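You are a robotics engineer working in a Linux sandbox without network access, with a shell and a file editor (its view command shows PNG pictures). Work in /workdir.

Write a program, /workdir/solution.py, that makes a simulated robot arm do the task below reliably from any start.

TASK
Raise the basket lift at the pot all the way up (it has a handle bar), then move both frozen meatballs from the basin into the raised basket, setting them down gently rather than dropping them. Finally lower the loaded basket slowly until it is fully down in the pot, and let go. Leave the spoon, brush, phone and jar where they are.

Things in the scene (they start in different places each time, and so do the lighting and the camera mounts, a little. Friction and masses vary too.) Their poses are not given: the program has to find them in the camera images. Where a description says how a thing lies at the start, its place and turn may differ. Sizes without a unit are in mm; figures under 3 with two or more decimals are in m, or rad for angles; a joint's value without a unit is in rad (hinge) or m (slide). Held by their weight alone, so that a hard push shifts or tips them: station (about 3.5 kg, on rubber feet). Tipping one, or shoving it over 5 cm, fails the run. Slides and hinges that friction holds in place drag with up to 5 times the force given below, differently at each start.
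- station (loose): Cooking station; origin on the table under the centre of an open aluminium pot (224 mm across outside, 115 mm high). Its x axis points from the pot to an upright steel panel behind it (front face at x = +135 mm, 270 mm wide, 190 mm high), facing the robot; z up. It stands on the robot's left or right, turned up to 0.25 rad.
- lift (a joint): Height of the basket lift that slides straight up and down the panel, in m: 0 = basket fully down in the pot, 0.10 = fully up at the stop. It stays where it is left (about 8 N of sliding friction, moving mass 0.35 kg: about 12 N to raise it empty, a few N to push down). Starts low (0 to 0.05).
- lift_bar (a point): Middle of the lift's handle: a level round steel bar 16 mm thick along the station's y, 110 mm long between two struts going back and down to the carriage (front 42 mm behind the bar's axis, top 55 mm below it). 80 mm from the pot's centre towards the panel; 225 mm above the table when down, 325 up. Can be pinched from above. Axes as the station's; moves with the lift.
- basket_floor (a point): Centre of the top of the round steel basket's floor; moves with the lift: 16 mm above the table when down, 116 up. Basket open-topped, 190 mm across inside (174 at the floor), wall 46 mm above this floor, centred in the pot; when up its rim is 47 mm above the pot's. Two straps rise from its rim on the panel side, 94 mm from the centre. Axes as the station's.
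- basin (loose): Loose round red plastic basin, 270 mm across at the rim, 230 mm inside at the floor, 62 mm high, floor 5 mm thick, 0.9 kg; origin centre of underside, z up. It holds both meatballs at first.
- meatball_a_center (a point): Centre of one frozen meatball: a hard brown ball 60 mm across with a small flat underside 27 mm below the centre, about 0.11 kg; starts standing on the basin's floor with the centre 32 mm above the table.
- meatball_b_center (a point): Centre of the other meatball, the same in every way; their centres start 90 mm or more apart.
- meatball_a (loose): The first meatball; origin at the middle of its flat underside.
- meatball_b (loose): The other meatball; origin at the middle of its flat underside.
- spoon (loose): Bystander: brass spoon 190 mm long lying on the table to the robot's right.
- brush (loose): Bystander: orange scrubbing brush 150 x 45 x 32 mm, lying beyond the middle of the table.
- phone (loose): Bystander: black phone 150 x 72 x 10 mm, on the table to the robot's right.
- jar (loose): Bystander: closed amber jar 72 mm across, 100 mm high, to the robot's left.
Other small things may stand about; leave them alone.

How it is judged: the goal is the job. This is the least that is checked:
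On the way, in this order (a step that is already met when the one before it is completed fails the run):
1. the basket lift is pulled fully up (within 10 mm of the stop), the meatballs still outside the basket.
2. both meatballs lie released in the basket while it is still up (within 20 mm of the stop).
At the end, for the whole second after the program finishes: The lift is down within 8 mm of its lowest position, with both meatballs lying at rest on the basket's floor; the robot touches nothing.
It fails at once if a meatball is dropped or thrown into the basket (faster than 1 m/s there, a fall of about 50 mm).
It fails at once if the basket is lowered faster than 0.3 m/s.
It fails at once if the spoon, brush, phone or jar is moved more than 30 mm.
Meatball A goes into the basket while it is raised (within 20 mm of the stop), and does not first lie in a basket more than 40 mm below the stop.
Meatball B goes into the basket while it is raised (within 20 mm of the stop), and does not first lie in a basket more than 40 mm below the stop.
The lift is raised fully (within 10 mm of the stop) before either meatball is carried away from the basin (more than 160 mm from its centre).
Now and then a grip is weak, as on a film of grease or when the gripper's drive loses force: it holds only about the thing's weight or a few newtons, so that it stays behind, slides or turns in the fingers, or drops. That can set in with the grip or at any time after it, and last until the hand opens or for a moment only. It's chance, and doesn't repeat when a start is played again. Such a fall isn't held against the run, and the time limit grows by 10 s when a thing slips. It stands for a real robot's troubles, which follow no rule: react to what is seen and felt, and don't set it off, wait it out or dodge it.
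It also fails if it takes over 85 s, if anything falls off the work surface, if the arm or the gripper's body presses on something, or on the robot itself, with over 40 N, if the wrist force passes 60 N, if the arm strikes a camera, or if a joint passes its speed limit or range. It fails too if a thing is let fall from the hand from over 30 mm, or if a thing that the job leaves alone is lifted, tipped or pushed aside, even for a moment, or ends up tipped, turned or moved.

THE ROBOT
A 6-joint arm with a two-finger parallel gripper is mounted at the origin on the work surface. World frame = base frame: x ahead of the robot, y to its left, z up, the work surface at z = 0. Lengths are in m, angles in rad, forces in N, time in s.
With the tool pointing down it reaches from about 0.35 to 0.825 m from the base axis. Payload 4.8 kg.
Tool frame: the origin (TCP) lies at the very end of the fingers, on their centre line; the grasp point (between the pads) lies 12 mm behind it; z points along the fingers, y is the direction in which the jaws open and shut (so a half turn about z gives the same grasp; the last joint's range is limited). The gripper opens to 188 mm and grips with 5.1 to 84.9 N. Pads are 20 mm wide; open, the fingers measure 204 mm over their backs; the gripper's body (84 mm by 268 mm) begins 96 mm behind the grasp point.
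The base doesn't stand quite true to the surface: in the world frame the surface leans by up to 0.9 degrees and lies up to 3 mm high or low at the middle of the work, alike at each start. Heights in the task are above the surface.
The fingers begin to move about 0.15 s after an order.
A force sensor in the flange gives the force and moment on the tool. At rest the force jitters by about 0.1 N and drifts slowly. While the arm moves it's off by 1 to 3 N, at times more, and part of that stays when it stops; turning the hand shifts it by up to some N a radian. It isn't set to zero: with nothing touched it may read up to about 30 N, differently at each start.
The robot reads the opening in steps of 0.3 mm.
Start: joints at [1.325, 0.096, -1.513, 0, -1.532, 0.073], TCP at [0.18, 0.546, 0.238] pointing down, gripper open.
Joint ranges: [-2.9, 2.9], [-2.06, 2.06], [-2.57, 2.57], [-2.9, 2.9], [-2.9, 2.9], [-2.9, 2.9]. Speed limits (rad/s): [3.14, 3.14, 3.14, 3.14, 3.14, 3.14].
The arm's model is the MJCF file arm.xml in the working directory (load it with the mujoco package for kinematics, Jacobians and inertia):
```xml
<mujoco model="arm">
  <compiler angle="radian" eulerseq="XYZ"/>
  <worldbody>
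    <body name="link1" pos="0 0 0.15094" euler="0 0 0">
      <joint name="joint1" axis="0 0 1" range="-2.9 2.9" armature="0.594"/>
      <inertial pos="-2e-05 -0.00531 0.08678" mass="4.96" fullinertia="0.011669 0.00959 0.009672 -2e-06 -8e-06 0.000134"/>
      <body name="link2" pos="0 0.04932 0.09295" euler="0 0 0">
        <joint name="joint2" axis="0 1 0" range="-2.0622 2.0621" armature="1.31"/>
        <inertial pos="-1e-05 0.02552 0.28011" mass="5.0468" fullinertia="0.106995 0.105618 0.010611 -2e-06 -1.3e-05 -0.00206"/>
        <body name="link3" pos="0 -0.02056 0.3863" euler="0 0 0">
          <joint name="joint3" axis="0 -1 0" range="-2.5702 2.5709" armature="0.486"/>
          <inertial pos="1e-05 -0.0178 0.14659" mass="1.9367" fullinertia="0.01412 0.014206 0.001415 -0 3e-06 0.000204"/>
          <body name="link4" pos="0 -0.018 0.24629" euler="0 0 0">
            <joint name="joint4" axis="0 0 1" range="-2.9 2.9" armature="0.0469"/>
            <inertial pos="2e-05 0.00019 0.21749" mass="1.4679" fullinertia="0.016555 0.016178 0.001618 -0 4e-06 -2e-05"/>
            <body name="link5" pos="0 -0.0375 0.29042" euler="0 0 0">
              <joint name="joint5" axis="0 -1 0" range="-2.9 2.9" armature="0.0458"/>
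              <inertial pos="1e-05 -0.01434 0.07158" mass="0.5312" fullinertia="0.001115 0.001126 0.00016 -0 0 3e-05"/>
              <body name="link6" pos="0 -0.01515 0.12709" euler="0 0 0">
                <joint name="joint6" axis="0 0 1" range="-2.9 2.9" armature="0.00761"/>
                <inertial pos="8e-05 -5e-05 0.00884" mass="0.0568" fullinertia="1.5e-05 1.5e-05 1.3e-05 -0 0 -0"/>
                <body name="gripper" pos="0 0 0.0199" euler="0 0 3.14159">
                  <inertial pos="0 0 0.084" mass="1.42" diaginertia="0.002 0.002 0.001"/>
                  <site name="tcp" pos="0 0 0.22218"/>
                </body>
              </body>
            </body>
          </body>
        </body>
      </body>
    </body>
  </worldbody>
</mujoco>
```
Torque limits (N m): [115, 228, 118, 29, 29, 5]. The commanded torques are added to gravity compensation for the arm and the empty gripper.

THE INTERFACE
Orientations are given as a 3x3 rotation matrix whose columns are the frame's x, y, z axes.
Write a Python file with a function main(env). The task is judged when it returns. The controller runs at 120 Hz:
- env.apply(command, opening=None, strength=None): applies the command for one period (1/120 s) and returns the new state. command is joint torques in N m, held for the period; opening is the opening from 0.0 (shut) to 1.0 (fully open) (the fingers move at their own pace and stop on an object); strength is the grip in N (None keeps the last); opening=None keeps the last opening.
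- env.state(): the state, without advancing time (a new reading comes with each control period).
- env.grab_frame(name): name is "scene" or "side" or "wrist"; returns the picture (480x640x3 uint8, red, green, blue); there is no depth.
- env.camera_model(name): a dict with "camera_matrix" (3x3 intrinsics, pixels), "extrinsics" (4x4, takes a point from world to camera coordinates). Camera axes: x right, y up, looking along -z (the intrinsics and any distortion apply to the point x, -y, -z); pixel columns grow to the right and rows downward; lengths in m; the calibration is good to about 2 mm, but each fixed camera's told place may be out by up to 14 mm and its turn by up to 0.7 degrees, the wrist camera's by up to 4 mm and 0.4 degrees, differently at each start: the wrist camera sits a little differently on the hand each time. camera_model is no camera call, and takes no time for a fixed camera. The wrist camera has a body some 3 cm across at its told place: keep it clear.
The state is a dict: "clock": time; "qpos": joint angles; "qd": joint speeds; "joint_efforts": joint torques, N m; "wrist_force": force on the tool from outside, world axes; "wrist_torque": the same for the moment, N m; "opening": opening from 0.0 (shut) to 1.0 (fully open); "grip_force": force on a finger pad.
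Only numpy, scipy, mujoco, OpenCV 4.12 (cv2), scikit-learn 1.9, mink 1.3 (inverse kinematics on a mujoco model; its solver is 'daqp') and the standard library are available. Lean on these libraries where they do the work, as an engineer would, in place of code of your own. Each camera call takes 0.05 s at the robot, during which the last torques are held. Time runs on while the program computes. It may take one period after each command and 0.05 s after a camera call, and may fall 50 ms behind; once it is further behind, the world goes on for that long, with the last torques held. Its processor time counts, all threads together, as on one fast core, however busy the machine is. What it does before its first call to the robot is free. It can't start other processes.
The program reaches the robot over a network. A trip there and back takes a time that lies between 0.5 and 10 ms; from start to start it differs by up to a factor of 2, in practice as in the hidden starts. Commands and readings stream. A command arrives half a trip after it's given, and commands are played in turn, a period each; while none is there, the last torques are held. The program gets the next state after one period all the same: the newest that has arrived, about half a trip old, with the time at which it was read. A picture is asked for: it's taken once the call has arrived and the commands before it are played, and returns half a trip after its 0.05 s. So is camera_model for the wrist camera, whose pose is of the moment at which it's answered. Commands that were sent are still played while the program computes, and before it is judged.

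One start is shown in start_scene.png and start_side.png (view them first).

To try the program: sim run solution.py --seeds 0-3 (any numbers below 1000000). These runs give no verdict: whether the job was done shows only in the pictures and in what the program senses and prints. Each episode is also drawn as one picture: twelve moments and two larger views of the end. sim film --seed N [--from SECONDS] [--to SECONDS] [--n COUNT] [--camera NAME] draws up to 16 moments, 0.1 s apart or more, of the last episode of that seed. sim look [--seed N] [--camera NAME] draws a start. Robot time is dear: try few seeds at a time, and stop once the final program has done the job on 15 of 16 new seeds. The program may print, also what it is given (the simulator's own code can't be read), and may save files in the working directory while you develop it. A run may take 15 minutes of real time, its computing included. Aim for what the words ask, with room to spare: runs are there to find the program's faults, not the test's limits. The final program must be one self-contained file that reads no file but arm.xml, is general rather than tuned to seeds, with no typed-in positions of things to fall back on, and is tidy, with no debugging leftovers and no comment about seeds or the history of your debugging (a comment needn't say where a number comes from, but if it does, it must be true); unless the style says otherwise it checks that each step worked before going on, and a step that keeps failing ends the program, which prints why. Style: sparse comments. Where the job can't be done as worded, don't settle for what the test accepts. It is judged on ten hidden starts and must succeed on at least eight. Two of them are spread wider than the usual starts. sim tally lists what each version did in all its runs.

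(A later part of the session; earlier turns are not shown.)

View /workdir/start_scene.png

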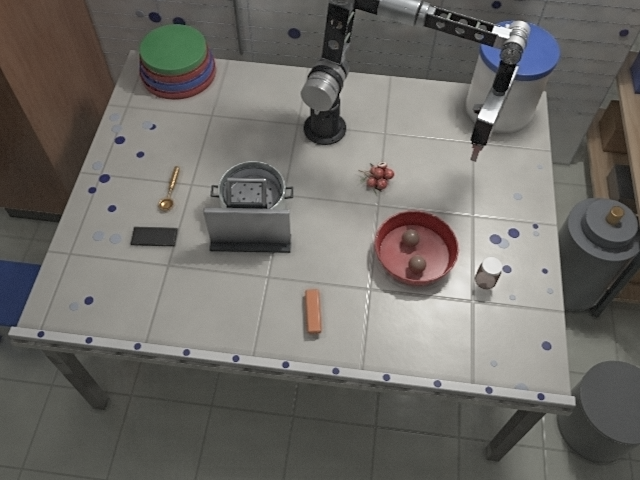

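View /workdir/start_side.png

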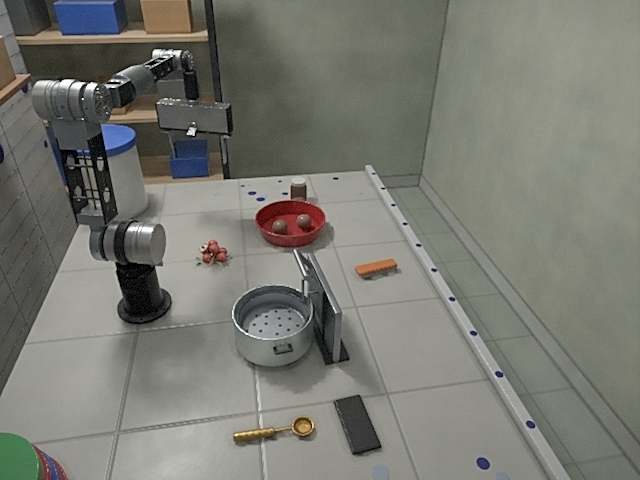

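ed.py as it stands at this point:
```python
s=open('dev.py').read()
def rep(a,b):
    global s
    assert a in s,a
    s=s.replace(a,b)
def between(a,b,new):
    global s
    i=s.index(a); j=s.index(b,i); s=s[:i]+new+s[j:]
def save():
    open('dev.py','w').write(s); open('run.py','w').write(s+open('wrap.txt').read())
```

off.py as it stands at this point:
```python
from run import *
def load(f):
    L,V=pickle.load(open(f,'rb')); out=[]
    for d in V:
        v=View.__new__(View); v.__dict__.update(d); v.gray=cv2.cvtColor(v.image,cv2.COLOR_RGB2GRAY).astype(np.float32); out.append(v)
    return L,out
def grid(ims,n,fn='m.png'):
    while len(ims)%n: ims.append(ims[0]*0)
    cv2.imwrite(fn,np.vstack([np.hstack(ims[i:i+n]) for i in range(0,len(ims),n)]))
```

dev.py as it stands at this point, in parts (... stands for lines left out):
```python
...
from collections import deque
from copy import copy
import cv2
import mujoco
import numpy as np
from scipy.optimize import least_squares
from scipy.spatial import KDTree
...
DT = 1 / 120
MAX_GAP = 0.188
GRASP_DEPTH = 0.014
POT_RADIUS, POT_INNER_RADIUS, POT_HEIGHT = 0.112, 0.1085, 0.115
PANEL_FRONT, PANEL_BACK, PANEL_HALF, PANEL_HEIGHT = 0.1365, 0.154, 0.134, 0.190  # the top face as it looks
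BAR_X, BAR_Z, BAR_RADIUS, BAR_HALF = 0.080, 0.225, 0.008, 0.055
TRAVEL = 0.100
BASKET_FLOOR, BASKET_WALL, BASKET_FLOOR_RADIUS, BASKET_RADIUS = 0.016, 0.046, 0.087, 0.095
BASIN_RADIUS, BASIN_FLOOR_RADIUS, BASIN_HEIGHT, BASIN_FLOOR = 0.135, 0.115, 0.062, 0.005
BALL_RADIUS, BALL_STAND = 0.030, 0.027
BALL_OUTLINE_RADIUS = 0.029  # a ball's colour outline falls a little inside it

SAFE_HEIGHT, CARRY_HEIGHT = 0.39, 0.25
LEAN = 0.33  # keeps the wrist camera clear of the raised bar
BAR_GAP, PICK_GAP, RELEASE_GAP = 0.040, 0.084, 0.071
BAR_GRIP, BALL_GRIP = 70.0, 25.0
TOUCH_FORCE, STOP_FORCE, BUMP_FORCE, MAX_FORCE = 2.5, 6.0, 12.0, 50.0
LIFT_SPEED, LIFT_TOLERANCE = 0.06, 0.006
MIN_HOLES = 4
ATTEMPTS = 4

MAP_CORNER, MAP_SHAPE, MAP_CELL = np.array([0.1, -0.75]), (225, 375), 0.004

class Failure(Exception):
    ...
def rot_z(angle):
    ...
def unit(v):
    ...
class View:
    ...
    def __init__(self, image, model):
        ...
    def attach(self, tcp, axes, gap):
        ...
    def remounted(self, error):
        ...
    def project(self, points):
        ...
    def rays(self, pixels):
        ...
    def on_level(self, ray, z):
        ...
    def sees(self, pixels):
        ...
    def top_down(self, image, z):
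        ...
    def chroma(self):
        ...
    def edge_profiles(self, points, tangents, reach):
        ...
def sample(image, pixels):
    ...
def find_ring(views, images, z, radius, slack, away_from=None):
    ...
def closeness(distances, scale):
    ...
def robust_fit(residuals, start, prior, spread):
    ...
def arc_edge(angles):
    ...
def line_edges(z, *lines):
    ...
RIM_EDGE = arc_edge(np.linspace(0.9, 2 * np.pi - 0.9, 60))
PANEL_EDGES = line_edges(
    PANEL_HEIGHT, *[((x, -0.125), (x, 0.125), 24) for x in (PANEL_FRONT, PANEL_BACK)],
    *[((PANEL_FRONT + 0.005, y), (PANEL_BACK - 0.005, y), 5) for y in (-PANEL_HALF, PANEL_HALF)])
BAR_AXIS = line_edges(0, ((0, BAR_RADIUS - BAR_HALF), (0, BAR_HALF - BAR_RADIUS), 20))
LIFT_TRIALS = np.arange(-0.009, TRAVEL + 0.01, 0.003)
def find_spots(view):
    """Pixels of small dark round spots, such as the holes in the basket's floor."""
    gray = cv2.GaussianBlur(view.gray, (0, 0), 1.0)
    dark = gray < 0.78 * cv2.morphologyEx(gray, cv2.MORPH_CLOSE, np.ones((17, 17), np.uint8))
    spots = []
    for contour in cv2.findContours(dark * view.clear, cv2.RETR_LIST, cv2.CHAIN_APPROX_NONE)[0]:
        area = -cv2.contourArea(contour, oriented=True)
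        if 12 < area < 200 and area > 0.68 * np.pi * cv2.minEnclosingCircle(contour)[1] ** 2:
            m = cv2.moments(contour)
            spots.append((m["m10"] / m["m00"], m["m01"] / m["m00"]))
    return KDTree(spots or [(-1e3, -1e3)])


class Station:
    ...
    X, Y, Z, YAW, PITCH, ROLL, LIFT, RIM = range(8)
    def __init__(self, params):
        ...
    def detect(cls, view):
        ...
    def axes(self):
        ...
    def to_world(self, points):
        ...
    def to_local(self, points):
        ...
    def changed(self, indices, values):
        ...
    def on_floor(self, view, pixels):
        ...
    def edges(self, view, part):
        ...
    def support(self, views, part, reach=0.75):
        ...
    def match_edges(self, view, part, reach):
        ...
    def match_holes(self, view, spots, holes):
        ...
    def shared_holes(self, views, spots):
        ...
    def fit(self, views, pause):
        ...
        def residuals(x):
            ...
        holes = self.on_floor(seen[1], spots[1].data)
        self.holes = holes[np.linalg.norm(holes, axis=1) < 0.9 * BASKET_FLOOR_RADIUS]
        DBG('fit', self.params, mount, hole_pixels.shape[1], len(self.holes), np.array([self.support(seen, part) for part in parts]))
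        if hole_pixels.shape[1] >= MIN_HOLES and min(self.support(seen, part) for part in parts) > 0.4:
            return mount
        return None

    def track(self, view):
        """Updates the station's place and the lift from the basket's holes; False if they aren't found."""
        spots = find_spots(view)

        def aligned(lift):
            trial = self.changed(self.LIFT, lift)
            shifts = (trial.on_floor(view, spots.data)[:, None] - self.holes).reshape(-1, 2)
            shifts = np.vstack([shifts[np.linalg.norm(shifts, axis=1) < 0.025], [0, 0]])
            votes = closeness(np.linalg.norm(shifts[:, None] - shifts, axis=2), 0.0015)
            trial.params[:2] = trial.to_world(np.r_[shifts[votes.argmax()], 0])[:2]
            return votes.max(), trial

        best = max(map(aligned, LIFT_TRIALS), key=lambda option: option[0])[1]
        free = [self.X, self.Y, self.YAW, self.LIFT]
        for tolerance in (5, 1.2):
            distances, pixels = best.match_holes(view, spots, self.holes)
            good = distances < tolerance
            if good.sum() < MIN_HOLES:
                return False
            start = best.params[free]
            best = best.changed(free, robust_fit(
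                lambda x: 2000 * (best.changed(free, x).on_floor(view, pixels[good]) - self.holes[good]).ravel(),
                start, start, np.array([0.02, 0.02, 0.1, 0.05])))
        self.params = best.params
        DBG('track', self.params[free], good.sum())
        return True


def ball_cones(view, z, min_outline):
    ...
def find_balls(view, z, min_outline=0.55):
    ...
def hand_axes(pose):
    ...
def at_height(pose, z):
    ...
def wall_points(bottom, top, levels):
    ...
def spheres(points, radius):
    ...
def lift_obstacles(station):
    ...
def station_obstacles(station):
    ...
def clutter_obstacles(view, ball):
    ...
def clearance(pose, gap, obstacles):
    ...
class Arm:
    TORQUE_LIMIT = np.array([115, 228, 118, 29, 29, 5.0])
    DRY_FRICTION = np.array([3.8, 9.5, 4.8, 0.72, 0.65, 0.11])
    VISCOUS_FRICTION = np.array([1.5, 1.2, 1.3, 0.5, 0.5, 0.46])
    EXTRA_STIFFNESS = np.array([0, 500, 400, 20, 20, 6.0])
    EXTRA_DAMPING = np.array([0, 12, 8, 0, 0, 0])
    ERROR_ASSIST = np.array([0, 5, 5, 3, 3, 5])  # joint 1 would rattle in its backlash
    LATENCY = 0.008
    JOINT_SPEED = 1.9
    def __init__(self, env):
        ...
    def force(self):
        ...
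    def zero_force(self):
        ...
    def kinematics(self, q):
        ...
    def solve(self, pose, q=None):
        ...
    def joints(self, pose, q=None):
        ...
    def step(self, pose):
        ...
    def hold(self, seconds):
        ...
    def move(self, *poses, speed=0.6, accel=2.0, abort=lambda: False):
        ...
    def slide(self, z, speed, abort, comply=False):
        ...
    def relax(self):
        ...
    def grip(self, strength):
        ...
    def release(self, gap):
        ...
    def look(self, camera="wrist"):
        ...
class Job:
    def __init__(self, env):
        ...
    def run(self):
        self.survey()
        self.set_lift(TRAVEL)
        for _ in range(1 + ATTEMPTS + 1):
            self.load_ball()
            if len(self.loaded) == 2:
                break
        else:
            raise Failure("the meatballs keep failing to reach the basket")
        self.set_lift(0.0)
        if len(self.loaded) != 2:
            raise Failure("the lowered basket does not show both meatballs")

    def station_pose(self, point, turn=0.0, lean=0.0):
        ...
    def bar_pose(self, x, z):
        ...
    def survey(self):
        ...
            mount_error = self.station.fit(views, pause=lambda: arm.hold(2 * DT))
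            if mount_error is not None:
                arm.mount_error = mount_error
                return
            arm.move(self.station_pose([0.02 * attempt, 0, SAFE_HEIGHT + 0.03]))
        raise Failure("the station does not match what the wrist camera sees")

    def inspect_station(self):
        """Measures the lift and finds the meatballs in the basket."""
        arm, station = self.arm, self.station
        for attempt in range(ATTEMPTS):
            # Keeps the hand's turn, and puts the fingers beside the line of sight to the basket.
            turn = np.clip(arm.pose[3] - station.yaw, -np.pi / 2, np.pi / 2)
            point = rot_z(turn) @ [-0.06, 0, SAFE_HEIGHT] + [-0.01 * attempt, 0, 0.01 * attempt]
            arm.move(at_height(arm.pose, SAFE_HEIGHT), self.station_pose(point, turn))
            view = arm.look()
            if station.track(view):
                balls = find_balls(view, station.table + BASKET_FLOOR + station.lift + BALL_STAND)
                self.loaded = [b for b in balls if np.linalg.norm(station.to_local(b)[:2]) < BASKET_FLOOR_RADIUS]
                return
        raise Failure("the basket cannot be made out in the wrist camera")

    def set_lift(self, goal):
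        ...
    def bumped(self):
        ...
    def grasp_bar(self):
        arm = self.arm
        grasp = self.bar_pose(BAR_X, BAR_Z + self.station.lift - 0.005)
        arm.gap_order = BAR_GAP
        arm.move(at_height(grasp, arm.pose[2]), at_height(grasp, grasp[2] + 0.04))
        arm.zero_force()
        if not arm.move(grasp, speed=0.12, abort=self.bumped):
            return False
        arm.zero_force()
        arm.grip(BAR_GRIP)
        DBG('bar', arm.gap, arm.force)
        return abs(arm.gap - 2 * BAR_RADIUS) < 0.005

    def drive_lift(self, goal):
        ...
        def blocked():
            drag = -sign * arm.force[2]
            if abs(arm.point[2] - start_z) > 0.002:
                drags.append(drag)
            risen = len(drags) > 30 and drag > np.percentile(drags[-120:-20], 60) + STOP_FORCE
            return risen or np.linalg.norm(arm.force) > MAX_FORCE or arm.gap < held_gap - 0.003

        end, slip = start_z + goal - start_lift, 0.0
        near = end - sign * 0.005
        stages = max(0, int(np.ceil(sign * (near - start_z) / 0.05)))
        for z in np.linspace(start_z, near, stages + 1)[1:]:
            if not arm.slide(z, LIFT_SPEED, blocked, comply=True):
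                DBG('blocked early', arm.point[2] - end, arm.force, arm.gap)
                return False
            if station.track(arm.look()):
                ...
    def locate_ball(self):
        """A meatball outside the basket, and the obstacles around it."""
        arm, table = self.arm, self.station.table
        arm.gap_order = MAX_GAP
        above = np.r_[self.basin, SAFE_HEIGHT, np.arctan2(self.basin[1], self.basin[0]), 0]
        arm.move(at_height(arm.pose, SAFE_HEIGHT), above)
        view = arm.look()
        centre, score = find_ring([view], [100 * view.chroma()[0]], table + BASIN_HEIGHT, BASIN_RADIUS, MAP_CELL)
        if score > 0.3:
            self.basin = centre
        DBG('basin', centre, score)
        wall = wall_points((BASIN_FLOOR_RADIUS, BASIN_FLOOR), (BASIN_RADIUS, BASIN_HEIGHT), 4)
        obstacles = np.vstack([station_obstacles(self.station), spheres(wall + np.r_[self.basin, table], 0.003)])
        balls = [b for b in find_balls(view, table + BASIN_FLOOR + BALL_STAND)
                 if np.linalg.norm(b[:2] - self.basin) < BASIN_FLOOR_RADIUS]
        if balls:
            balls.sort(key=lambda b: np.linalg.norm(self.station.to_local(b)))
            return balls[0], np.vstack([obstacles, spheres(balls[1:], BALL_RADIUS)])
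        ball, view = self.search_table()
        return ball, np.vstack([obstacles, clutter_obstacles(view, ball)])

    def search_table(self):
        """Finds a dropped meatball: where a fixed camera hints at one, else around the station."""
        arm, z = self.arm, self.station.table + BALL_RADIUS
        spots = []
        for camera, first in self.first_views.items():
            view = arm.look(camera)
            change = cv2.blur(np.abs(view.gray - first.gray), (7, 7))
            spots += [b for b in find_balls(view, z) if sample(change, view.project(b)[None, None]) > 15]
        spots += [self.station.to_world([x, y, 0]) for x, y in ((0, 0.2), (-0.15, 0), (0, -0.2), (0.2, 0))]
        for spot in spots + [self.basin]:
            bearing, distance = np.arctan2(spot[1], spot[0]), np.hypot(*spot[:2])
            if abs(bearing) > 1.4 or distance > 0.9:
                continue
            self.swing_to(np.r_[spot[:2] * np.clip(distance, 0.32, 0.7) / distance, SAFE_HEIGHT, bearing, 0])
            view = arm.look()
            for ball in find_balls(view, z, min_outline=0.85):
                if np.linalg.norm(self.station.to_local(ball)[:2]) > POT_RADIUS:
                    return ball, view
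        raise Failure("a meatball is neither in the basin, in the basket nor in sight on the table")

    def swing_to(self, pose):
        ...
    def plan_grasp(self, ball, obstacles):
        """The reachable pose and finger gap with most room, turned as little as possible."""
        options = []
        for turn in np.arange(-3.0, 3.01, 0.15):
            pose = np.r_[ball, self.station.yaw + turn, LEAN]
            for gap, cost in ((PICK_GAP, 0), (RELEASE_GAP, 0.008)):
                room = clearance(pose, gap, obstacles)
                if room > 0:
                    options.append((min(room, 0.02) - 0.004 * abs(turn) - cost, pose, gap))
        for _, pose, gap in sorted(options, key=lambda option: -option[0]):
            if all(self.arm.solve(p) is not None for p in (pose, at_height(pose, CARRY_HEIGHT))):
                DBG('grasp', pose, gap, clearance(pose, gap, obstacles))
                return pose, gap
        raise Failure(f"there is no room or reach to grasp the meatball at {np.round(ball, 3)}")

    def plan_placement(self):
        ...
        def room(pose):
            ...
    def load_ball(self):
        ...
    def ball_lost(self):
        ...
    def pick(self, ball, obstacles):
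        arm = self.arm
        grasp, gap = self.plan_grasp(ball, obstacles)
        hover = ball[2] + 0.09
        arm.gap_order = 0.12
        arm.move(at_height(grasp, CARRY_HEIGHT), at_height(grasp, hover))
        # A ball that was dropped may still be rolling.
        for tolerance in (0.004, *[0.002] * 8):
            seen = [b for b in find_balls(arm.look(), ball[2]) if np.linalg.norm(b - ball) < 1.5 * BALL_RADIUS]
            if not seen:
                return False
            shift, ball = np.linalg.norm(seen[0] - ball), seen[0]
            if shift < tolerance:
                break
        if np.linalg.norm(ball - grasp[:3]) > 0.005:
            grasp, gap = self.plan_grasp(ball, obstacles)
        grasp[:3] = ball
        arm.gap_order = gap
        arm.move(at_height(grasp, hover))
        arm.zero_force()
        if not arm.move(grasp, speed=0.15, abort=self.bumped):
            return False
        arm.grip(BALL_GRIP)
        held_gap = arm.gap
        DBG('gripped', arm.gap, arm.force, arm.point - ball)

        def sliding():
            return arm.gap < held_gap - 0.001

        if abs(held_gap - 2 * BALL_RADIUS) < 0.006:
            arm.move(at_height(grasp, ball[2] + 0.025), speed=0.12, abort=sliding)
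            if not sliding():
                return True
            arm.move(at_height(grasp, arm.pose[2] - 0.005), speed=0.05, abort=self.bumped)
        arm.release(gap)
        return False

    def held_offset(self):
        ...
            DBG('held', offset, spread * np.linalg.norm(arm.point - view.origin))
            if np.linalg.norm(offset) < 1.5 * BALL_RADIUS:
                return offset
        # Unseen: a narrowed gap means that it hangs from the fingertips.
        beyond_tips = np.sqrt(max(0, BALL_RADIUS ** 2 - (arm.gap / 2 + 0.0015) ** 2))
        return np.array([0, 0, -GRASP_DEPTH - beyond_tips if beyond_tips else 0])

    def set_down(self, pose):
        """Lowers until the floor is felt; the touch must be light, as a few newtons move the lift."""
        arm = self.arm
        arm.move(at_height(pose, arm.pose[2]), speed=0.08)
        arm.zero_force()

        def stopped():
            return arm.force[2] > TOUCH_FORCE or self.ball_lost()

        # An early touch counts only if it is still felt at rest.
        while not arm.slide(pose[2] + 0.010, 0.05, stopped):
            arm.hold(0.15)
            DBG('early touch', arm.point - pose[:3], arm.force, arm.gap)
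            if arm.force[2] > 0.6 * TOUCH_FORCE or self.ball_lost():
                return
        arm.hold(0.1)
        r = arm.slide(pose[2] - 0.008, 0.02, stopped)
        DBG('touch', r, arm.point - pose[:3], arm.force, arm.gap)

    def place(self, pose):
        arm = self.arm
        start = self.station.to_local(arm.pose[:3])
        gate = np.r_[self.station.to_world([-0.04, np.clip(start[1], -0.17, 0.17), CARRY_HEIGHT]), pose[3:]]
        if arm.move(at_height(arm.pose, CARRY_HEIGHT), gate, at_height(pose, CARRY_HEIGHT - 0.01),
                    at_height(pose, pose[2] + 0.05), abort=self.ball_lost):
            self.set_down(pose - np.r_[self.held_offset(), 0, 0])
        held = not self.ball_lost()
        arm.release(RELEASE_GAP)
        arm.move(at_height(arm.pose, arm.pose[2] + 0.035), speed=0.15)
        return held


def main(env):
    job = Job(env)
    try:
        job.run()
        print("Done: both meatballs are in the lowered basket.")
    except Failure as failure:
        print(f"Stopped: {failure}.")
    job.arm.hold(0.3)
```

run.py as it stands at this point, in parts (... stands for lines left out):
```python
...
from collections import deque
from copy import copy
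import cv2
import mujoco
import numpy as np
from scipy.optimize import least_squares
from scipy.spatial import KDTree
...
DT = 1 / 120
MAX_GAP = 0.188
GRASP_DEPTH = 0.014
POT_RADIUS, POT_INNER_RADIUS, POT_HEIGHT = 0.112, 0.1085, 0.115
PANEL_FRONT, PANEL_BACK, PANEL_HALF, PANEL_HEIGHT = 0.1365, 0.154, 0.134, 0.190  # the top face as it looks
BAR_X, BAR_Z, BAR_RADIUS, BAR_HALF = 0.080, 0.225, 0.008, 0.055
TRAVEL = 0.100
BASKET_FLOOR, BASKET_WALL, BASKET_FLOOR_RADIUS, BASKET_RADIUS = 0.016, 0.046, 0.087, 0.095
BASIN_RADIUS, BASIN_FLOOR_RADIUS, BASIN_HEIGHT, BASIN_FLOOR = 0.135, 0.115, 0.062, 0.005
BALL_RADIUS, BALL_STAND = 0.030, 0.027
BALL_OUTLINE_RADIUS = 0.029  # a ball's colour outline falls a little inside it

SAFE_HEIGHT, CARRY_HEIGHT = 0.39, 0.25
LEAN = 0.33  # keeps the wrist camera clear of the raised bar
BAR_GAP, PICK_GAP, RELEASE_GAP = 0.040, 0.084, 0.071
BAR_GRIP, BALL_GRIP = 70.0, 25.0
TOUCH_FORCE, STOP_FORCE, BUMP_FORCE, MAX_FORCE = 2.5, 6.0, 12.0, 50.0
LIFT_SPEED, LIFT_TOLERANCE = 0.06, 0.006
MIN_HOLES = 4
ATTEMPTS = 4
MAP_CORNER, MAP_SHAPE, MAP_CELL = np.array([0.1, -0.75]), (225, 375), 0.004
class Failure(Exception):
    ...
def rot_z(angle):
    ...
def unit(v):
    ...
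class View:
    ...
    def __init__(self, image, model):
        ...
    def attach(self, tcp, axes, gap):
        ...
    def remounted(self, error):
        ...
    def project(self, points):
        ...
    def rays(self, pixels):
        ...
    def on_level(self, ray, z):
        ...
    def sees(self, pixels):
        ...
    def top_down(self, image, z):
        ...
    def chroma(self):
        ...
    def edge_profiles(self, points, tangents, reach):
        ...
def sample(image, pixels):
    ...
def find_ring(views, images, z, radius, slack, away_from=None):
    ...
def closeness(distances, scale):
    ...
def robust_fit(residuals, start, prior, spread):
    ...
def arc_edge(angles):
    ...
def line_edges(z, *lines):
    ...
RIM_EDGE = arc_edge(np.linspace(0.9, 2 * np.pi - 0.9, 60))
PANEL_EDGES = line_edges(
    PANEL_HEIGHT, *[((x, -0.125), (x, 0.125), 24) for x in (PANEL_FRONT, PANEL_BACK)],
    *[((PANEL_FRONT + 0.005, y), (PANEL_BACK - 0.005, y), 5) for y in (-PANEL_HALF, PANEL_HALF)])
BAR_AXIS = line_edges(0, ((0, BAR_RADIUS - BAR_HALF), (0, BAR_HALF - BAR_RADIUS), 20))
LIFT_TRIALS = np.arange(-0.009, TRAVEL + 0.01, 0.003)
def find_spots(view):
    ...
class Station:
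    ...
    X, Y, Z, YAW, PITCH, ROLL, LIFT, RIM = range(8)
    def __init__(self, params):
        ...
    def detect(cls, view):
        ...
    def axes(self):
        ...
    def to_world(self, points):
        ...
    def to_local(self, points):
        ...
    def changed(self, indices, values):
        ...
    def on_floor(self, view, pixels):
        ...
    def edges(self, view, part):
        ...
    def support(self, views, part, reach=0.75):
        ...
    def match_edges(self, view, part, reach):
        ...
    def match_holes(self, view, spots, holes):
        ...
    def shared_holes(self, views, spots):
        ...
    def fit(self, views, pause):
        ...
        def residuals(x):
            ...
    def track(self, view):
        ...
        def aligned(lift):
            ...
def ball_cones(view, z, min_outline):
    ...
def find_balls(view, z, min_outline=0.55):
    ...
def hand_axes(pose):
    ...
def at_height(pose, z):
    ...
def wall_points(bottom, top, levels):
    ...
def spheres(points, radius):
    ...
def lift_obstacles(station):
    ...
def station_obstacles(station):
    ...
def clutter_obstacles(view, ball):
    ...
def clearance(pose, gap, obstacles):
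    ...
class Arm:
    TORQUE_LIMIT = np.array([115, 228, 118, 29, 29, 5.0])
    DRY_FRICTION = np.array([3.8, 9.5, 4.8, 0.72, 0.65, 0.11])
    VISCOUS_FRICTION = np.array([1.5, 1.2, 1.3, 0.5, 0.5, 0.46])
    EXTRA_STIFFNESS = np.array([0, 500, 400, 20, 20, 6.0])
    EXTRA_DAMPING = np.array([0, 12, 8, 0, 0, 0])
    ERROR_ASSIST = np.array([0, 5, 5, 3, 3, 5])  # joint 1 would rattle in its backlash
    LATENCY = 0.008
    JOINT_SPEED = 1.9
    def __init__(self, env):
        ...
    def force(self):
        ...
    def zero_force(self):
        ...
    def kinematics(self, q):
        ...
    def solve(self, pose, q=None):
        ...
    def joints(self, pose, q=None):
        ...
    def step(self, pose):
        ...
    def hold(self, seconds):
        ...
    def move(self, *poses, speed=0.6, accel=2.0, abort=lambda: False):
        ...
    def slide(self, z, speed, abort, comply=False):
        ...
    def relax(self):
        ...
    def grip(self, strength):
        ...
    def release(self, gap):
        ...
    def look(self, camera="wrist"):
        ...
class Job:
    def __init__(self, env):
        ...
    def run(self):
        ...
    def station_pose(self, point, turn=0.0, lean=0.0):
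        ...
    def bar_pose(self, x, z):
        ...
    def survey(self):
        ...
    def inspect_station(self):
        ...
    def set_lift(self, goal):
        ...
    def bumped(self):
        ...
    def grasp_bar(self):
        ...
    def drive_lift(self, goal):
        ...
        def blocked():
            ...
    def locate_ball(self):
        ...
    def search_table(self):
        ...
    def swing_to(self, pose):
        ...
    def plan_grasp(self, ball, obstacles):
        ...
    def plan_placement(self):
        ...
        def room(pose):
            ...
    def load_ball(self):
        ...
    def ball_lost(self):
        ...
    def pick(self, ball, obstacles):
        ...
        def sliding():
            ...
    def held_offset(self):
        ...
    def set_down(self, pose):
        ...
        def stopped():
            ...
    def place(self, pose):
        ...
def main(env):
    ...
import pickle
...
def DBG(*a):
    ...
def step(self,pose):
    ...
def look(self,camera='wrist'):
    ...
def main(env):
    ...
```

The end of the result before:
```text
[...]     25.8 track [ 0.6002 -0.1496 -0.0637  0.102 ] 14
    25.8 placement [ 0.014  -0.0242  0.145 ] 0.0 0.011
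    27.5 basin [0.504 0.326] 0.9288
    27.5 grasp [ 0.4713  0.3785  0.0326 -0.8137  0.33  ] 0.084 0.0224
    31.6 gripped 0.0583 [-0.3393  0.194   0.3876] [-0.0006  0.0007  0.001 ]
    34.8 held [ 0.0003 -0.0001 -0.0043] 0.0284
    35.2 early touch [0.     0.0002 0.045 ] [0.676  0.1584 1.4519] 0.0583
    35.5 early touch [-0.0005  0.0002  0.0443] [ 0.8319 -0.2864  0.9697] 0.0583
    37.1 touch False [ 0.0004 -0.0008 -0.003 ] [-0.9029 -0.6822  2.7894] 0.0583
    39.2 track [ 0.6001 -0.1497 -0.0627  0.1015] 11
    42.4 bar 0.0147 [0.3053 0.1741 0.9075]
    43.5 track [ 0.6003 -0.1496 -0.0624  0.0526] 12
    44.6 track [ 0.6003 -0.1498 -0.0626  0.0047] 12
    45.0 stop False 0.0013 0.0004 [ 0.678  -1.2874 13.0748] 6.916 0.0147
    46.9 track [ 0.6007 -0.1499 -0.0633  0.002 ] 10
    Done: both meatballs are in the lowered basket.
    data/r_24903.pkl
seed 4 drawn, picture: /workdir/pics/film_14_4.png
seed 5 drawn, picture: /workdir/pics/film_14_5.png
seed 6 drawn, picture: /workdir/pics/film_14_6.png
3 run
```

```bash
cd /workdir; python - <<'E'
from ed import *
rep("BALL_OUTLINE_RADIUS = 0.029 ","BALL_OUTLINE_RADIUS = 0.0284 ")
rep("= 2.5, 6.0, 12.0","= 2.2, 5.0, 12.0")
between("    def set_down","\n\ndef main",'''    def set_down(self, pose):
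        """Lowers the meatball onto the basket's floor; False if something is in the way."""
        arm = self.arm
        arm.zero_force()
        if not arm.move(at_height(pose, arm.pose[2] - 0.005), at_height(pose, pose[2] + 0.009), speed=0.07, accel=0.3,
                        abort=lambda: arm.force[2] > 2.5 * TOUCH_FORCE or self.ball_lost()):
            return False
        arm.zero_force()
        # The touch must be light: a few newtons push the lift down.
        r = arm.slide(pose[2] - 0.008, 0.018, lambda: arm.force[2] > TOUCH_FORCE or self.ball_lost())
        DBG('touch', r, arm.point - pose[:3], arm.force, arm.gap)
        return True

    def carry(self, pose):
        """Brings the meatball over its place from the robot's side of the handle; False if it is lost."""
        arm = self.arm
        x, y, _ = self.station.to_local(arm.pose[:3])
        behind_handle = x > 0.05 and abs(y) < 0.22
        height = SAFE_HEIGHT + 0.01 if behind_handle else CARRY_HEIGHT
        gate = np.r_[self.station.to_world([-0.04, np.clip(y, -0.17, 0.17), height]), pose[3:]]
        return arm.move(at_height(arm.pose, height), gate, at_height(pose, height - 0.01),
                        at_height(pose, pose[2] + 0.055), abort=self.ball_lost)

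    def place(self, pose):
        arm = self.arm
        for _ in range(ATTEMPTS):
            if self.carry(pose) and self.set_down(pose - np.r_[self.held_offset(), 0, 0]):
                break
            if self.ball_lost():
                print("The meatball slipped on the way; looking for it.")
                break
            print("Something is in the way in the basket; looking again.")
            self.inspect_station()
            pose = self.plan_placement()
        else:
            raise Failure("the meatball cannot be set down in the basket")
        arm.release(RELEASE_GAP)
        arm.move(at_height(arm.pose, arm.pose[2] + 0.035), speed=0.15)
''')
between("            arm.move(at_height(arm.pose, SAFE_HEIGHT), self.station_pose(point","        raise Failure(\"the basket cannot",'''            arm.move(at_height(arm.pose, max(arm.pose[2], SAFE_HEIGHT - 0.03)), self.station_pose(point, turn))
            view = arm.look()
            if station.track(view, max_shift=0.03):
                balls = self.resting_balls(view, station.table + BASKET_FLOOR + station.lift + BALL_STAND)
                self.loaded = [b for b in balls if np.linalg.norm(station.to_local(b)[:2]) < BASKET_FLOOR_RADIUS]
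                return
''')
rep("    def inspect_station",'''    def resting_balls(self, view, z):
        """The meatballs in view, watched for a while if they are still rolling."""
        balls = find_balls(view, z)
        for _ in range(12 if balls else 0):
            self.arm.hold(0.1)
            before, balls = balls, find_balls(self.arm.look(), z)
            if all(any(np.linalg.norm(ball - old) < 0.001 for old in before) for ball in balls):
                break
        return balls

    def inspect_station''')
rep("def track(self, view):","def track(self, view, max_shift):"); rep("axis=1) < 0.025]","axis=1) < max_shift]")
rep("station.track(arm.look())","station.track(arm.look(), max_shift=0.006)")
rep("arm.move(at_height(grasp, arm.pose[2]), at_height(grasp, grasp[2] + 0.04))","arm.move(at_height(grasp, grasp[2] + 0.042), speed=0.35)")
rep('''        arm.gap_order = MAX_GAP
        above = np.r_[self.basin, SAFE''','''        above = np.r_[self.basin - 0.02 * unit(self.basin), SAFE''')
rep("        spots = []\n        for camera","        arm.gap_order = MAX_GAP\n        spots = []\n        for camera")
between("        # A ball that was dropped","        if np.linalg.norm(ball - grasp",'''        seen = [b for b in self.resting_balls(arm.look(), ball[2]) if np.linalg.norm(b - ball) < BALL_RADIUS]
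        if not seen:
            return False
        ball = seen[0]
''')
rep('''            if all(self.arm.solve(p) is not None for p in (pose, at_height(pose, CARRY_HEIGHT))):
''','''            descent = [at_height(pose, z) for z in np.linspace(pose[2], CARRY_HEIGHT, 6)]
            if all(self.arm.solve(p) is not None and clearance(p, gap, obstacles) > 0 for p in descent):
''')
rep("range(1 + ATTEMPTS + 1)","range(2 + ATTEMPTS)")
save()
E
for s in $(seq 100 139); do sim look --seed $s; done > looks.txt; python - <<'E'
from off import *
sc={'camera_matrix':[[657.3093,0,322.9468],[0,657.3093,226.6761],[0,0,1]],'extrinsics':[[-0.0778,0.997,0.0047,-0.0224],[-0.8391,-0.068,0.5397,0.4013],[0.5384,0.038,0.8418,-2.4502]]}
ims=[]
for k,l in enumerate(open('looks.txt')):
    im=cv2.imread(l.split()[1]); v=View(im[...,::-1].copy(),sc)
    b,bs=find_ring([v],[100*v.chroma()[0]],.062,.135,.024); p,ps=find_ring([v],[v.gray],.115,.1085,.024,b)
    print(100+k,p,round(ps,2),b,round(bs,2),np.hypot(*p).round(2),np.hypot(*b).round(2),np.hypot(*(p-b)).round(2))
    for q in (np.r_[p,.115],np.r_[b,.062]): cv2.circle(im,v.project(q).astype(int).tolist(),4,(0,255,0),-1)
    im=cv2.resize(im[120:360,120:520],None,fx=.9,fy=.9); cv2.putText(im,str(100+k),(3,15),0,.5,(0,0,255)); ims.append(im)
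grid(ims,5)
E
```

View /workdir/m.png

```text
100 [ 0.6  -0.17] 0.55 [0.492 0.338] 0.74 0.62 0.6 0.52
101 [0.476 0.19 ] 0.46 [ 0.552 -0.29 ] 0.75 0.51 0.62 0.49
102 [ 0.396 -0.274] 0.46 [0.564 0.266] 0.81 0.48 0.62 0.57
103 [0.616 0.206] 0.58 [ 0.524 -0.114] 0.78 0.65 0.54 0.33
104 [ 0.5  -0.15] 0.66 [0.44  0.242] 0.82 0.52 0.5 0.4
105 [ 0.456 -0.182] 0.45 [0.54  0.142] 0.79 0.49 0.56 0.33
106 [0.552 0.238] 0.63 [ 0.588 -0.174] 0.82 0.6 0.61 0.41
107 [ 0.516 -0.202] 0.62 [0.552 0.122] 0.75 0.55 0.57 0.33
108 [ 0.524 -0.266] 0.46 [0.532 0.122] 0.82 0.59 0.55 0.39
109 [0.56  0.186] 0.61 [ 0.592 -0.21 ] 0.74 0.59 0.63 0.4
110 [0.432 0.23 ] 0.59 [ 0.616 -0.082] 0.83 0.49 0.62 0.36
111 [ 0.5   -0.194] 0.57 [0.616 0.134] 0.8 0.54 0.63 0.35
112 [ 0.404 -0.086] 0.51 [0.564 0.222] 0.82 0.41 0.61 0.35
113 [ 0.516 -0.194] 0.52 [0.48  0.266] 0.71 0.55 0.55 0.46
114 [0.424 0.286] 0.42 [ 0.432 -0.338] 0.76 0.51 0.55 0.62
115 [0.484 0.138] 0.53 [ 0.608 -0.258] 0.74 0.5 0.66 0.41
116 [ 0.484 -0.278] 0.58 [0.58  0.238] 0.8 0.56 0.63 0.52
117 [ 0.536 -0.306] 0.49 [0.596 0.118] 0.71 0.62 0.61 0.43
118 [0.632 0.214] 0.61 [ 0.568 -0.154] 0.75 0.67 0.59 0.37
119 [ 0.54  -0.238] 0.71 [0.564 0.142] 0.77 0.59 0.58 0.38
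120 [ 0.564 -0.154] 0.66 [0.452 0.178] 0.78 0.58 0.49 0.35
121 [ 0.612 -0.09 ] 0.46 [0.564 0.35 ] 0.81 0.62 0.66 0.44
122 [ 0.488 -0.306] 0.58 [0.504 0.238] 0.83 0.58 0.56 0.54
123 [0.576 0.178] 0.52 [ 0.46  -0.222] 0.8 0.6 0.51 0.42
124 [0.46  0.338] 0.62 [ 0.584 -0.054] 0.82 0.57 0.59 0.41
125 [ 0.524 -0.27 ] 0.52 [0.616 0.206] 0.73 0.59 0.65 0.48
126 [ 0.452 -0.214] 0.67 [0.556 0.174] 0.8 0.5 0.58 0.4
127 [ 0.448 -0.13 ] 0.46 [0.624 0.258] 0.76 0.47 0.68 0.43
128 [0.528 0.318] 0.61 [ 0.436 -0.066] 0.74 0.62 0.44 0.39
129 [0.556 0.314] 0.53 [ 0.536 -0.206] 0.75 0.64 0.57 0.52
130 [0.492 0.19 ] 0.51 [ 0.42 -0.27] 0.65 0.53 0.5 0.47
131 [ 0.564 -0.182] 0.61 [0.448 0.322] 0.77 0.59 0.55 0.52
132 [0.496 0.294] 0.58 [ 0.476 -0.178] 0.81 0.58 0.51 0.47
133 [ 0.608 -0.206] 0.56 [0.492 0.178] 0.79 0.64 0.52 0.4
134 [0.424 0.298] 0.49 [ 0.484 -0.17 ] 0.79 0.52 0.51 0.47
135 [ 0.532 -0.338] 0.55 [0.524 0.23 ] 0.69 0.63 0.57 0.57
136 [ 0.576 -0.17 ] 0.6 [0.64  0.178] 0.78 0.6 0.66 0.35
137 [ 0.544 -0.302] 0.42 [0.528 0.33 ] 0.83 0.62 0.62 0.63
138 [ 0.628 -0.134] 0.53 [0.528 0.314] 0.81 0.64 0.61 0.46
139 [ 0.428 -0.15 ] 0.5 [0.616 0.13 ] 0.82 0.45 0.63 0.34
```

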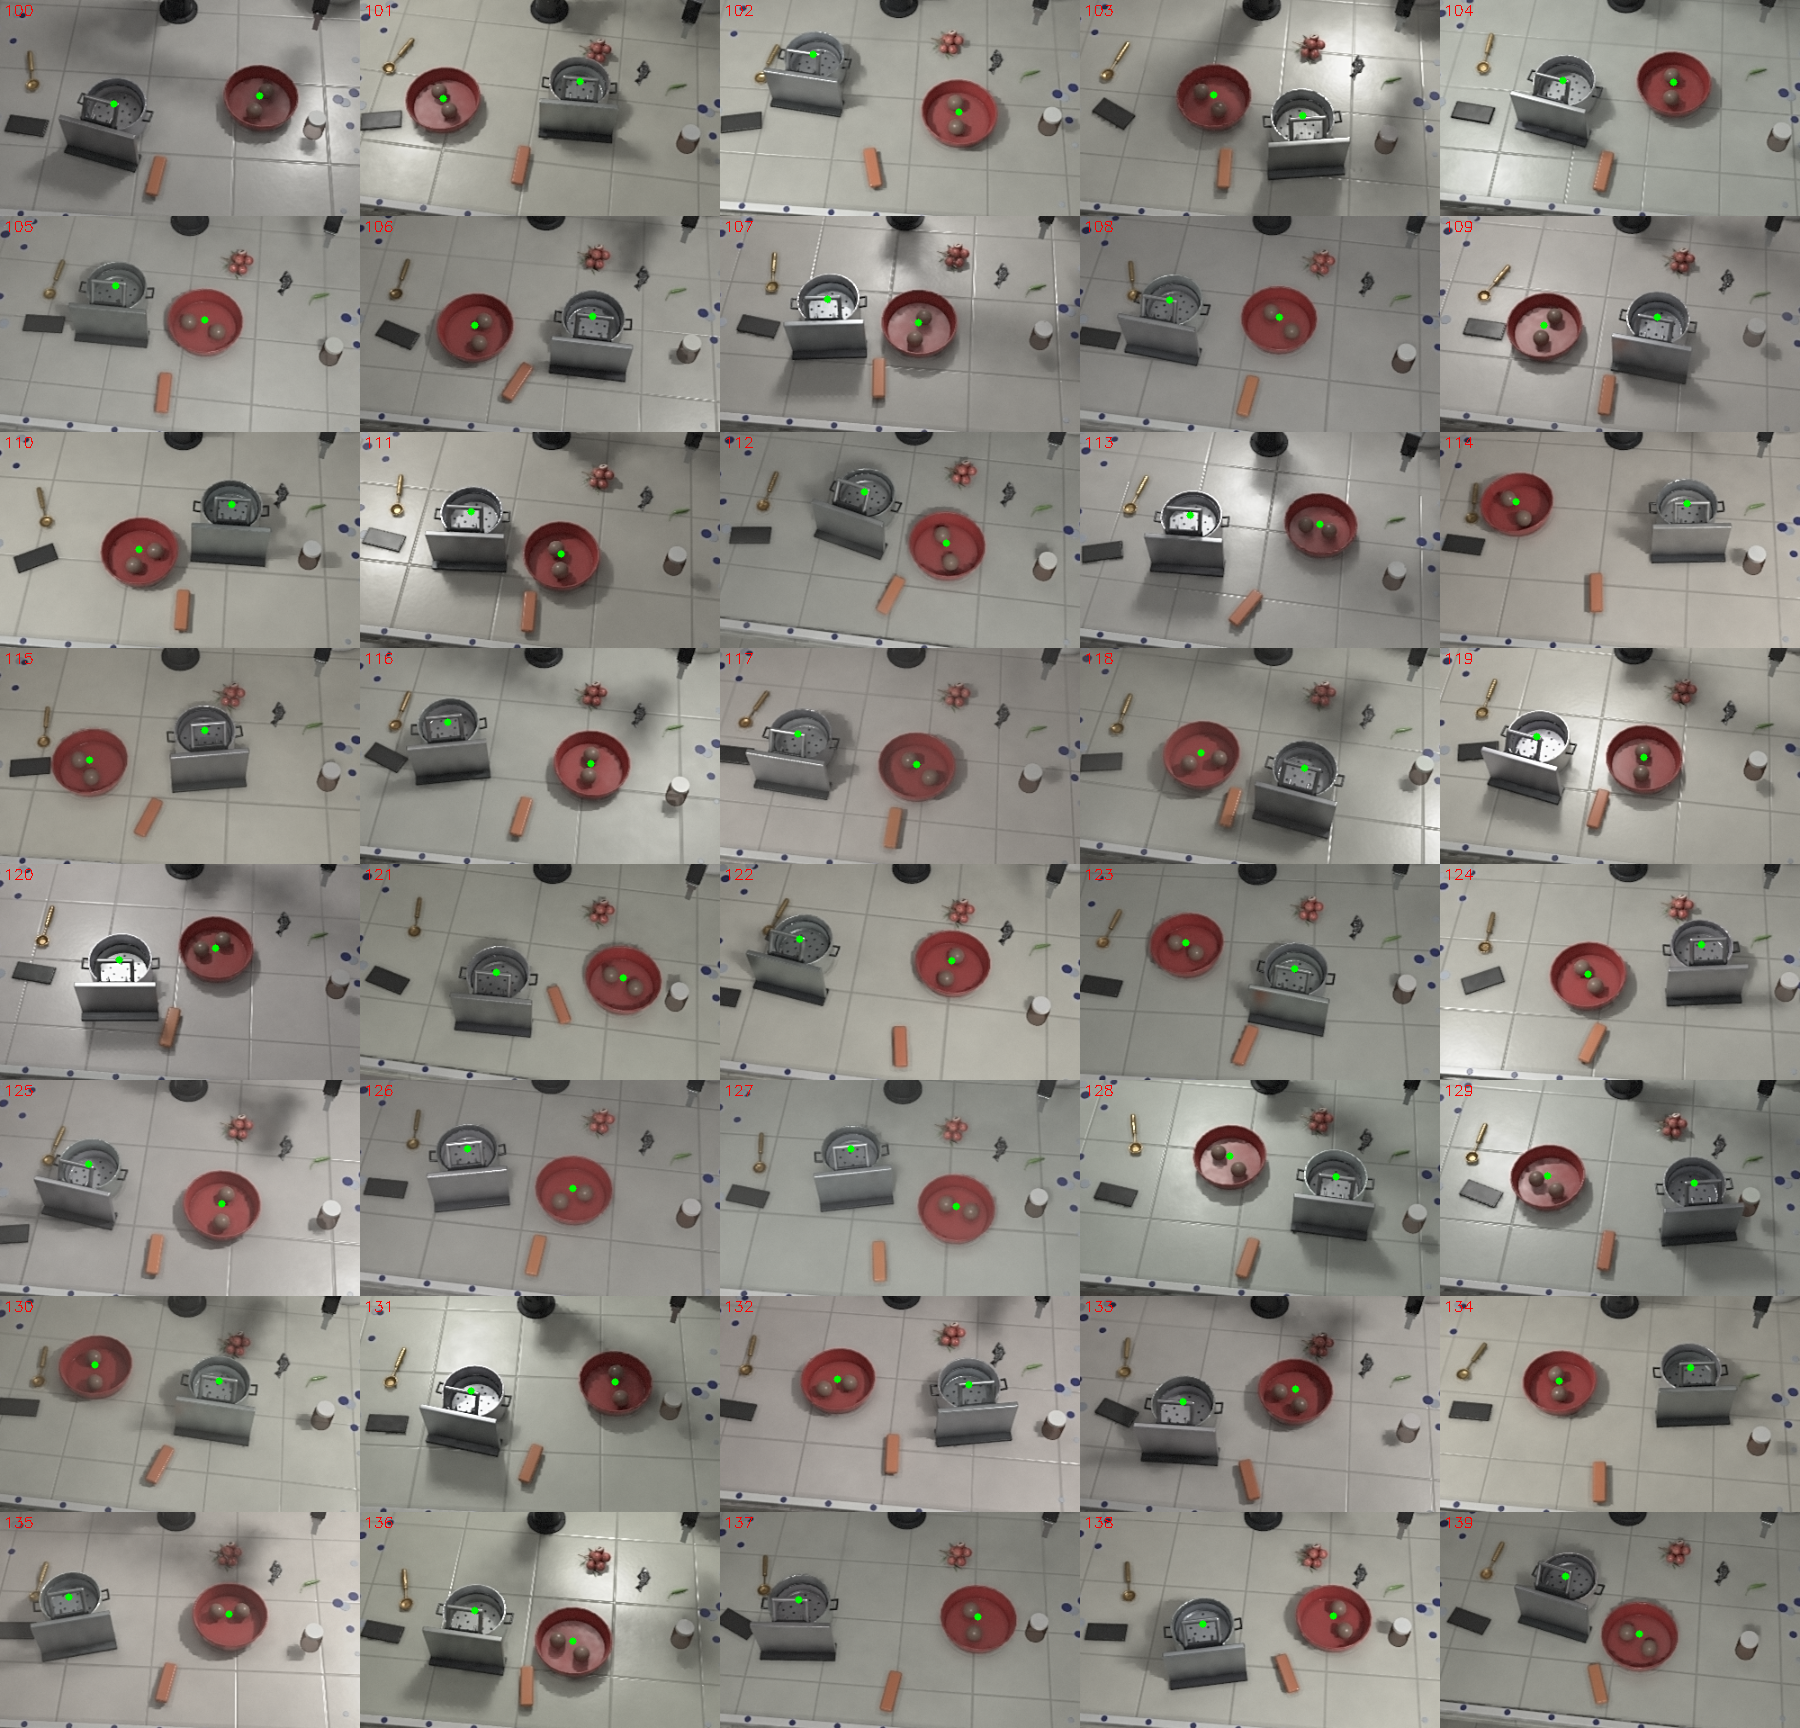

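```bash
cd /workdir; python - <<'E'
from ed import *
rep("0.39, 0.25","0.39, 0.265"); rep("np.clip(y, -0.17, 0.17)","np.clip(y, -0.2, 0.2)")
save()
E
for s in 112 118 120 107; do sim run run.py --seeds $s; done > o.txt; grep -v -e ' ball ' -e picture -e ' basin ' o.txt; grep ' ball ' o.txt | awk '{print $(NF-1),$NF}' | sort -n | sed -n '1,6p;$p'
```

```text
seed 112: ran (45.18 s, 0.18 s of it while the program computed)
  peaks (forces smoothed over 0.04 s; joint_speed as a share of its limit): {'wrist_N': 24.02, 'joint_speed': 0.6}
  printed:
    0.6 coarse [ 0.432 -0.15 ] 0.5436 [0.576 0.17 ] 0.7352
    6.3 fit [ 0.4221 -0.1317  0.0001 -0.2375  0.0047  0.0009  0.0413  0.1079] [-0.0004 -0.0026 -0.0001  0.0009 -0.0012 -0.0011] 16 18 [0.9407 0.9437 0.782 ]
    8.4 bar 0.0147 [-0.071  -0.6598  0.2715]
    9.1 track [ 0.422  -0.1315 -0.2399  0.0657] 18
    9.8 track [ 0.4222 -0.1313 -0.24    0.0951] 18
    10.3 stop False 0.001 0.0002 [  0.2888  -2.7357 -22.0971] 16.66 0.0147
    11.9 track [ 0.4224 -0.1314 -0.2385  0.1013] 18
    11.9 placement [-0.0403 -0.0242  0.1443] 0.5 0.0125
    13.8 grasp [0.5139 0.1664 0.0321 0.3615 0.33  ] 0.084 0.0215
    17.2 gripped 0.0583 [ 0.0914 -0.2151 -0.3251] [-0.0001  0.0003  0.0007]
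    19.8 held [-0.0004 -0.0003  0.0023] 0.0287
    21.9 touch False [-0.0001 -0.0011  0.0046] [-0.983   0.4353  2.7484] 0.0583
    The meatball slipped on the way; looking for it.
    23.9 track [ 0.4222 -0.1313 -0.2386  0.1017] 15
    24.1 placement [0.0135 0.0245 0.1447] 0.0 0.0108
    25.6 grasp [0.6239 0.2071 0.0321 0.2114 0.33  ] 0.084 0.0217
    28.9 gripped 0.0586 [0.0923 0.1151 0.0606] [-0.0001  0.0005  0.0008]
    31.5 held [-0.0004  0.0005  0.0025] 0.0287
    33.5 touch False [ 0.0005 -0.0001  0.0049] [-0.8104  0.4822  2.7587] 0.0586
    The meatball slipped on the way; looking for it.
    35.5 track [ 0.4222 -0.1313 -0.2392  0.1007] 9
    38.9 bar 0.0147 [ 0.1163  0.1404 -2.2288]
    40.0 track [ 0.422  -0.1316 -0.2396  0.0529] 8
    41.0 track [ 0.4218 -0.1319 -0.24    0.0065] 10
    41.5 stop False 0.0005 -0.0003 [-2.5332 -2.5623 11.6486] 6.6875 0.0147
    43.3 track [ 0.422  -0.1323 -0.2382  0.0015] 11
    Done: both meatballs are in the lowered basket.
    data/r_92733.pkl
1 run
seed 118: ran (46.53 s, 0.11 s of it while the program computed)
  peaks (forces smoothed over 0.04 s; joint_speed as a share of its limit): {'wrist_N': 23.33, 'joint_speed': 0.62}
  printed:
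    0.6 coarse [0.616 0.182] 0.585 [ 0.576 -0.19 ] 0.7165
    5.5 fit [ 0.6069  0.1895 -0.0048 -0.1435  0.0083 -0.0014  0.0313  0.1083] [ 0.0006  0.0011 -0.0003 -0.0003 -0.003   0.0014] 16 18 [0.9715 0.9133 0.7942]
    7.6 bar 0.0144 [-0.2674  0.4452 -0.7579]
    8.4 track [ 0.6068  0.1903 -0.1454  0.0625] 15
    9.2 track [ 0.6068  0.1905 -0.1456  0.0946] 15
    9.7 stop False 0.0014 0.0006 [  1.6892  -1.8102 -21.3123] 16.1837 0.0144
    11.4 track [ 0.6071  0.19   -0.1441  0.1003] 18
    11.4 placement [-0.0403  0.0242  0.1433] -0.5 0.0126
    13.0 grasp [ 0.5663 -0.1207  0.0272 -1.3441  0.33  ] 0.084 0.0228
    17.0 gripped 0.0583 [ 0.1305  0.3609 -0.0687] [0.0003 0.0005 0.0008]
    19.6 held [ 0.0006 -0.0013  0.0022] 0.0287
    21.8 touch False [ 0.0003 -0.      0.001 ] [-0.0374 -0.4176  2.5255] 0.0583
    The meatball slipped on the way; looking for it.
    23.9 track [ 0.6065  0.19   -0.1447  0.1007] 14
    24.3 placement [ 0.0135 -0.0245  0.1437] 0.0 0.0115
    25.8 grasp [ 0.6029 -0.225   0.0272 -0.4447  0.33  ] 0.084 0.0203
    29.2 gripped 0.0586 [-0.4698  0.3406  0.6018] [0.0002 0.0005 0.0008]
    31.7 held [ 0.001  -0.001   0.0006] 0.0285
    34.1 touch False [ 0.0007 -0.     -0.001 ] [-0.7983 -0.0517  2.5734] 0.0586
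    The meatball slipped on the way; looking for it.
    36.1 track [ 0.6067  0.1899 -0.1449  0.1   ] 9
    40.1 bar 0.0142 [ 0.1167 -0.2515 -0.0505]
    41.2 track [ 0.6069  0.1903 -0.1448  0.0534] 6
    42.3 track [ 0.6069  0.1901 -0.1446  0.0059] 5
    42.7 stop False -0.0002 -0.0009 [-3.1957 -0.5304 11.7005] 6.3994 0.0142
    44.7 track [ 0.6072  0.1894 -0.1441  0.0003] 9
    Done: both meatballs are in the lowered basket.
    data/r_12707.pkl
1 run
seed 120: ran (47.0 s, 0.21 s of it while the program computed)
  peaks (forces smoothed over 0.04 s; joint_speed as a share of its limit): {'wrist_N': 23.42, 'joint_speed': 0.63}
  printed:
    0.6 coarse [ 0.552 -0.194] 0.5242 [0.44 0.13] 0.6639
    6.4 fit [ 0.5551 -0.1826 -0.0035  0.0728  0.0075  0.0005  0.0074  0.1082] [-0.0011  0.0011 -0.0001  0.0016 -0.0002  0.0014] 17 18 [0.9579 0.9395 0.7476]
    8.5 bar 0.0147 [ 0.2284  0.3703 -0.7331]
    9.6 track [ 0.5552 -0.1815  0.0717  0.0485] 17
    10.6 track [ 0.5552 -0.1812  0.0715  0.0947] 18
    11.2 stop False 0.0035 0.0008 [  3.3384  -0.824  -21.2007] 16.637 0.0147
    12.8 track [ 0.555  -0.1816  0.0723  0.1032] 18
    12.8 placement [-0.0403 -0.0242  0.1462] 0.5 0.0125
    14.4 grasp [0.4344 0.0953 0.0285 1.2723 0.33  ] 0.084 0.0207
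    18.4 gripped 0.0583 [-1.0608 -0.4916 -0.4386] [ 0.0001 -0.0005  0.0008]
    20.9 held [ 0.0005  0.0008 -0.0007] 0.0283
    23.3 touch False [ 0.     -0.0006 -0.0019] [-0.5079  0.0841  2.3991] 0.0583
    The meatball slipped on the way; looking for it.
    25.3 track [ 0.5547 -0.182   0.072   0.1037] 15
    25.6 placement [0.014  0.0243 0.1467] 0.0 0.0109
    27.1 grasp [ 0.3877  0.1734  0.0285 -0.078   0.33  ] 0.084 0.0226
    30.5 gripped 0.0586 [-0.436  -0.113  -0.7277] [-0.0003  0.0004  0.0006]
    32.9 held [0.0003 0.0001 0.0016] 0.0286
    35.3 touch False [ 0.0004 -0.0003 -0.0006] [-0.8575  0.2893  2.6418] 0.0586
    The meatball slipped on the way; looking for it.
    37.3 track [ 0.5546 -0.1818  0.0709  0.1025] 8
    40.7 bar 0.0147 [ 0.6067 -0.0376 -1.6206]
    41.9 track [ 0.5552 -0.1813  0.072   0.0537] 7
    43.0 track [ 0.5551 -0.1817  0.0722  0.0064] 7
    43.3 stop False 0.0024 -0.0 [ 1.3222 -0.6453 12.703 ] 7.5548 0.0147
    45.1 track [ 0.5551 -0.1826  0.0727  0.0032] 11
    Done: both meatballs are in the lowered basket.
    data/r_3657.pkl
1 run
seed 107: ran (46.07 s, 0.12 s of it while the program computed)
  peaks (forces smoothed over 0.04 s; joint_speed as a share of its limit): {'wrist_N': 23.0, 'joint_speed': 0.6}
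  printed:
    0.6 coarse [ 0.516 -0.238] 0.6283 [0.552 0.086] 0.6751
    6.6 fit [ 0.5125 -0.2308 -0.0043  0.1159  0.0076 -0.0023  0.0193  0.1085] [-0.0002 -0.0009  0.0001  0.0023 -0.0004 -0.0013] 17 18 [0.9787 0.9484 0.7951]
    8.7 bar 0.0147 [ 1.3925  0.2128 -1.3633]
    9.6 track [ 0.5122 -0.2306  0.1169  0.0544] 18
    10.5 track [ 0.5122 -0.2305  0.1167  0.0945] 18
    11.2 stop False 0.0038 0.0008 [  3.9387  -0.5148 -20.9224] 16.053 0.0147
    12.9 track [ 0.5125 -0.2305  0.1168  0.1037] 18
    12.9 placement [-0.0403  0.0242  0.1467] -0.5 0.0126
    14.4 grasp [0.6055 0.0906 0.0277 0.1168 0.33  ] 0.084 0.0209
    17.8 gripped 0.0586 [-0.1365  1.1093 -0.1877] [0.     0.0003 0.0007]
    20.2 held [-0.0001 -0.0002  0.0013] 0.0286
    22.4 touch False [0.0005 0.0002 0.001 ] [-0.6374  0.3984  2.9668] 0.0586
    The meatball slipped on the way; looking for it.
    24.5 track [ 0.5123 -0.2305  0.116   0.1032] 15
    24.8 placement [ 0.0139 -0.0243  0.1462] 0.0 0.011
    26.0 grasp [0.5098 0.1173 0.0277 0.116  0.33  ] 0.084 0.0271
    29.4 gripped 0.0583 [-0.6274 -0.5583 -1.1537] [ 0.     -0.      0.0007]
    31.9 held [ 0.0002 -0.0009  0.0003] 0.0285
    34.2 touch False [-0.0002 -0.0009 -0.0001] [-0.3514  0.3044  2.731 ] 0.0583
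    The meatball slipped on the way; looking for it.
    36.2 track [ 0.5122 -0.2306  0.1175  0.1029] 11
    39.7 bar 0.0144 [-0.2283  0.8826 -1.9043]
    40.8 track [ 0.512  -0.2305  0.1168  0.0534] 11
    41.9 track [ 0.5121 -0.2307  0.1162  0.0065] 11
    42.2 stop False 0.0028 0.0001 [ 1.6243 -0.9899 12.0696] 6.4862 0.0144
    44.2 track [ 0.5127 -0.231   0.1159  0.0032] 10
    Done: both meatballs are in the lowered basket.
    data/r_85118.pkl
1 run
0.8734 0.5833
0.8999 1.0
0.9015 1.0
0.9017 1.0
0.9019 1.0
0.9027 1.0
1.0788 0.625
```

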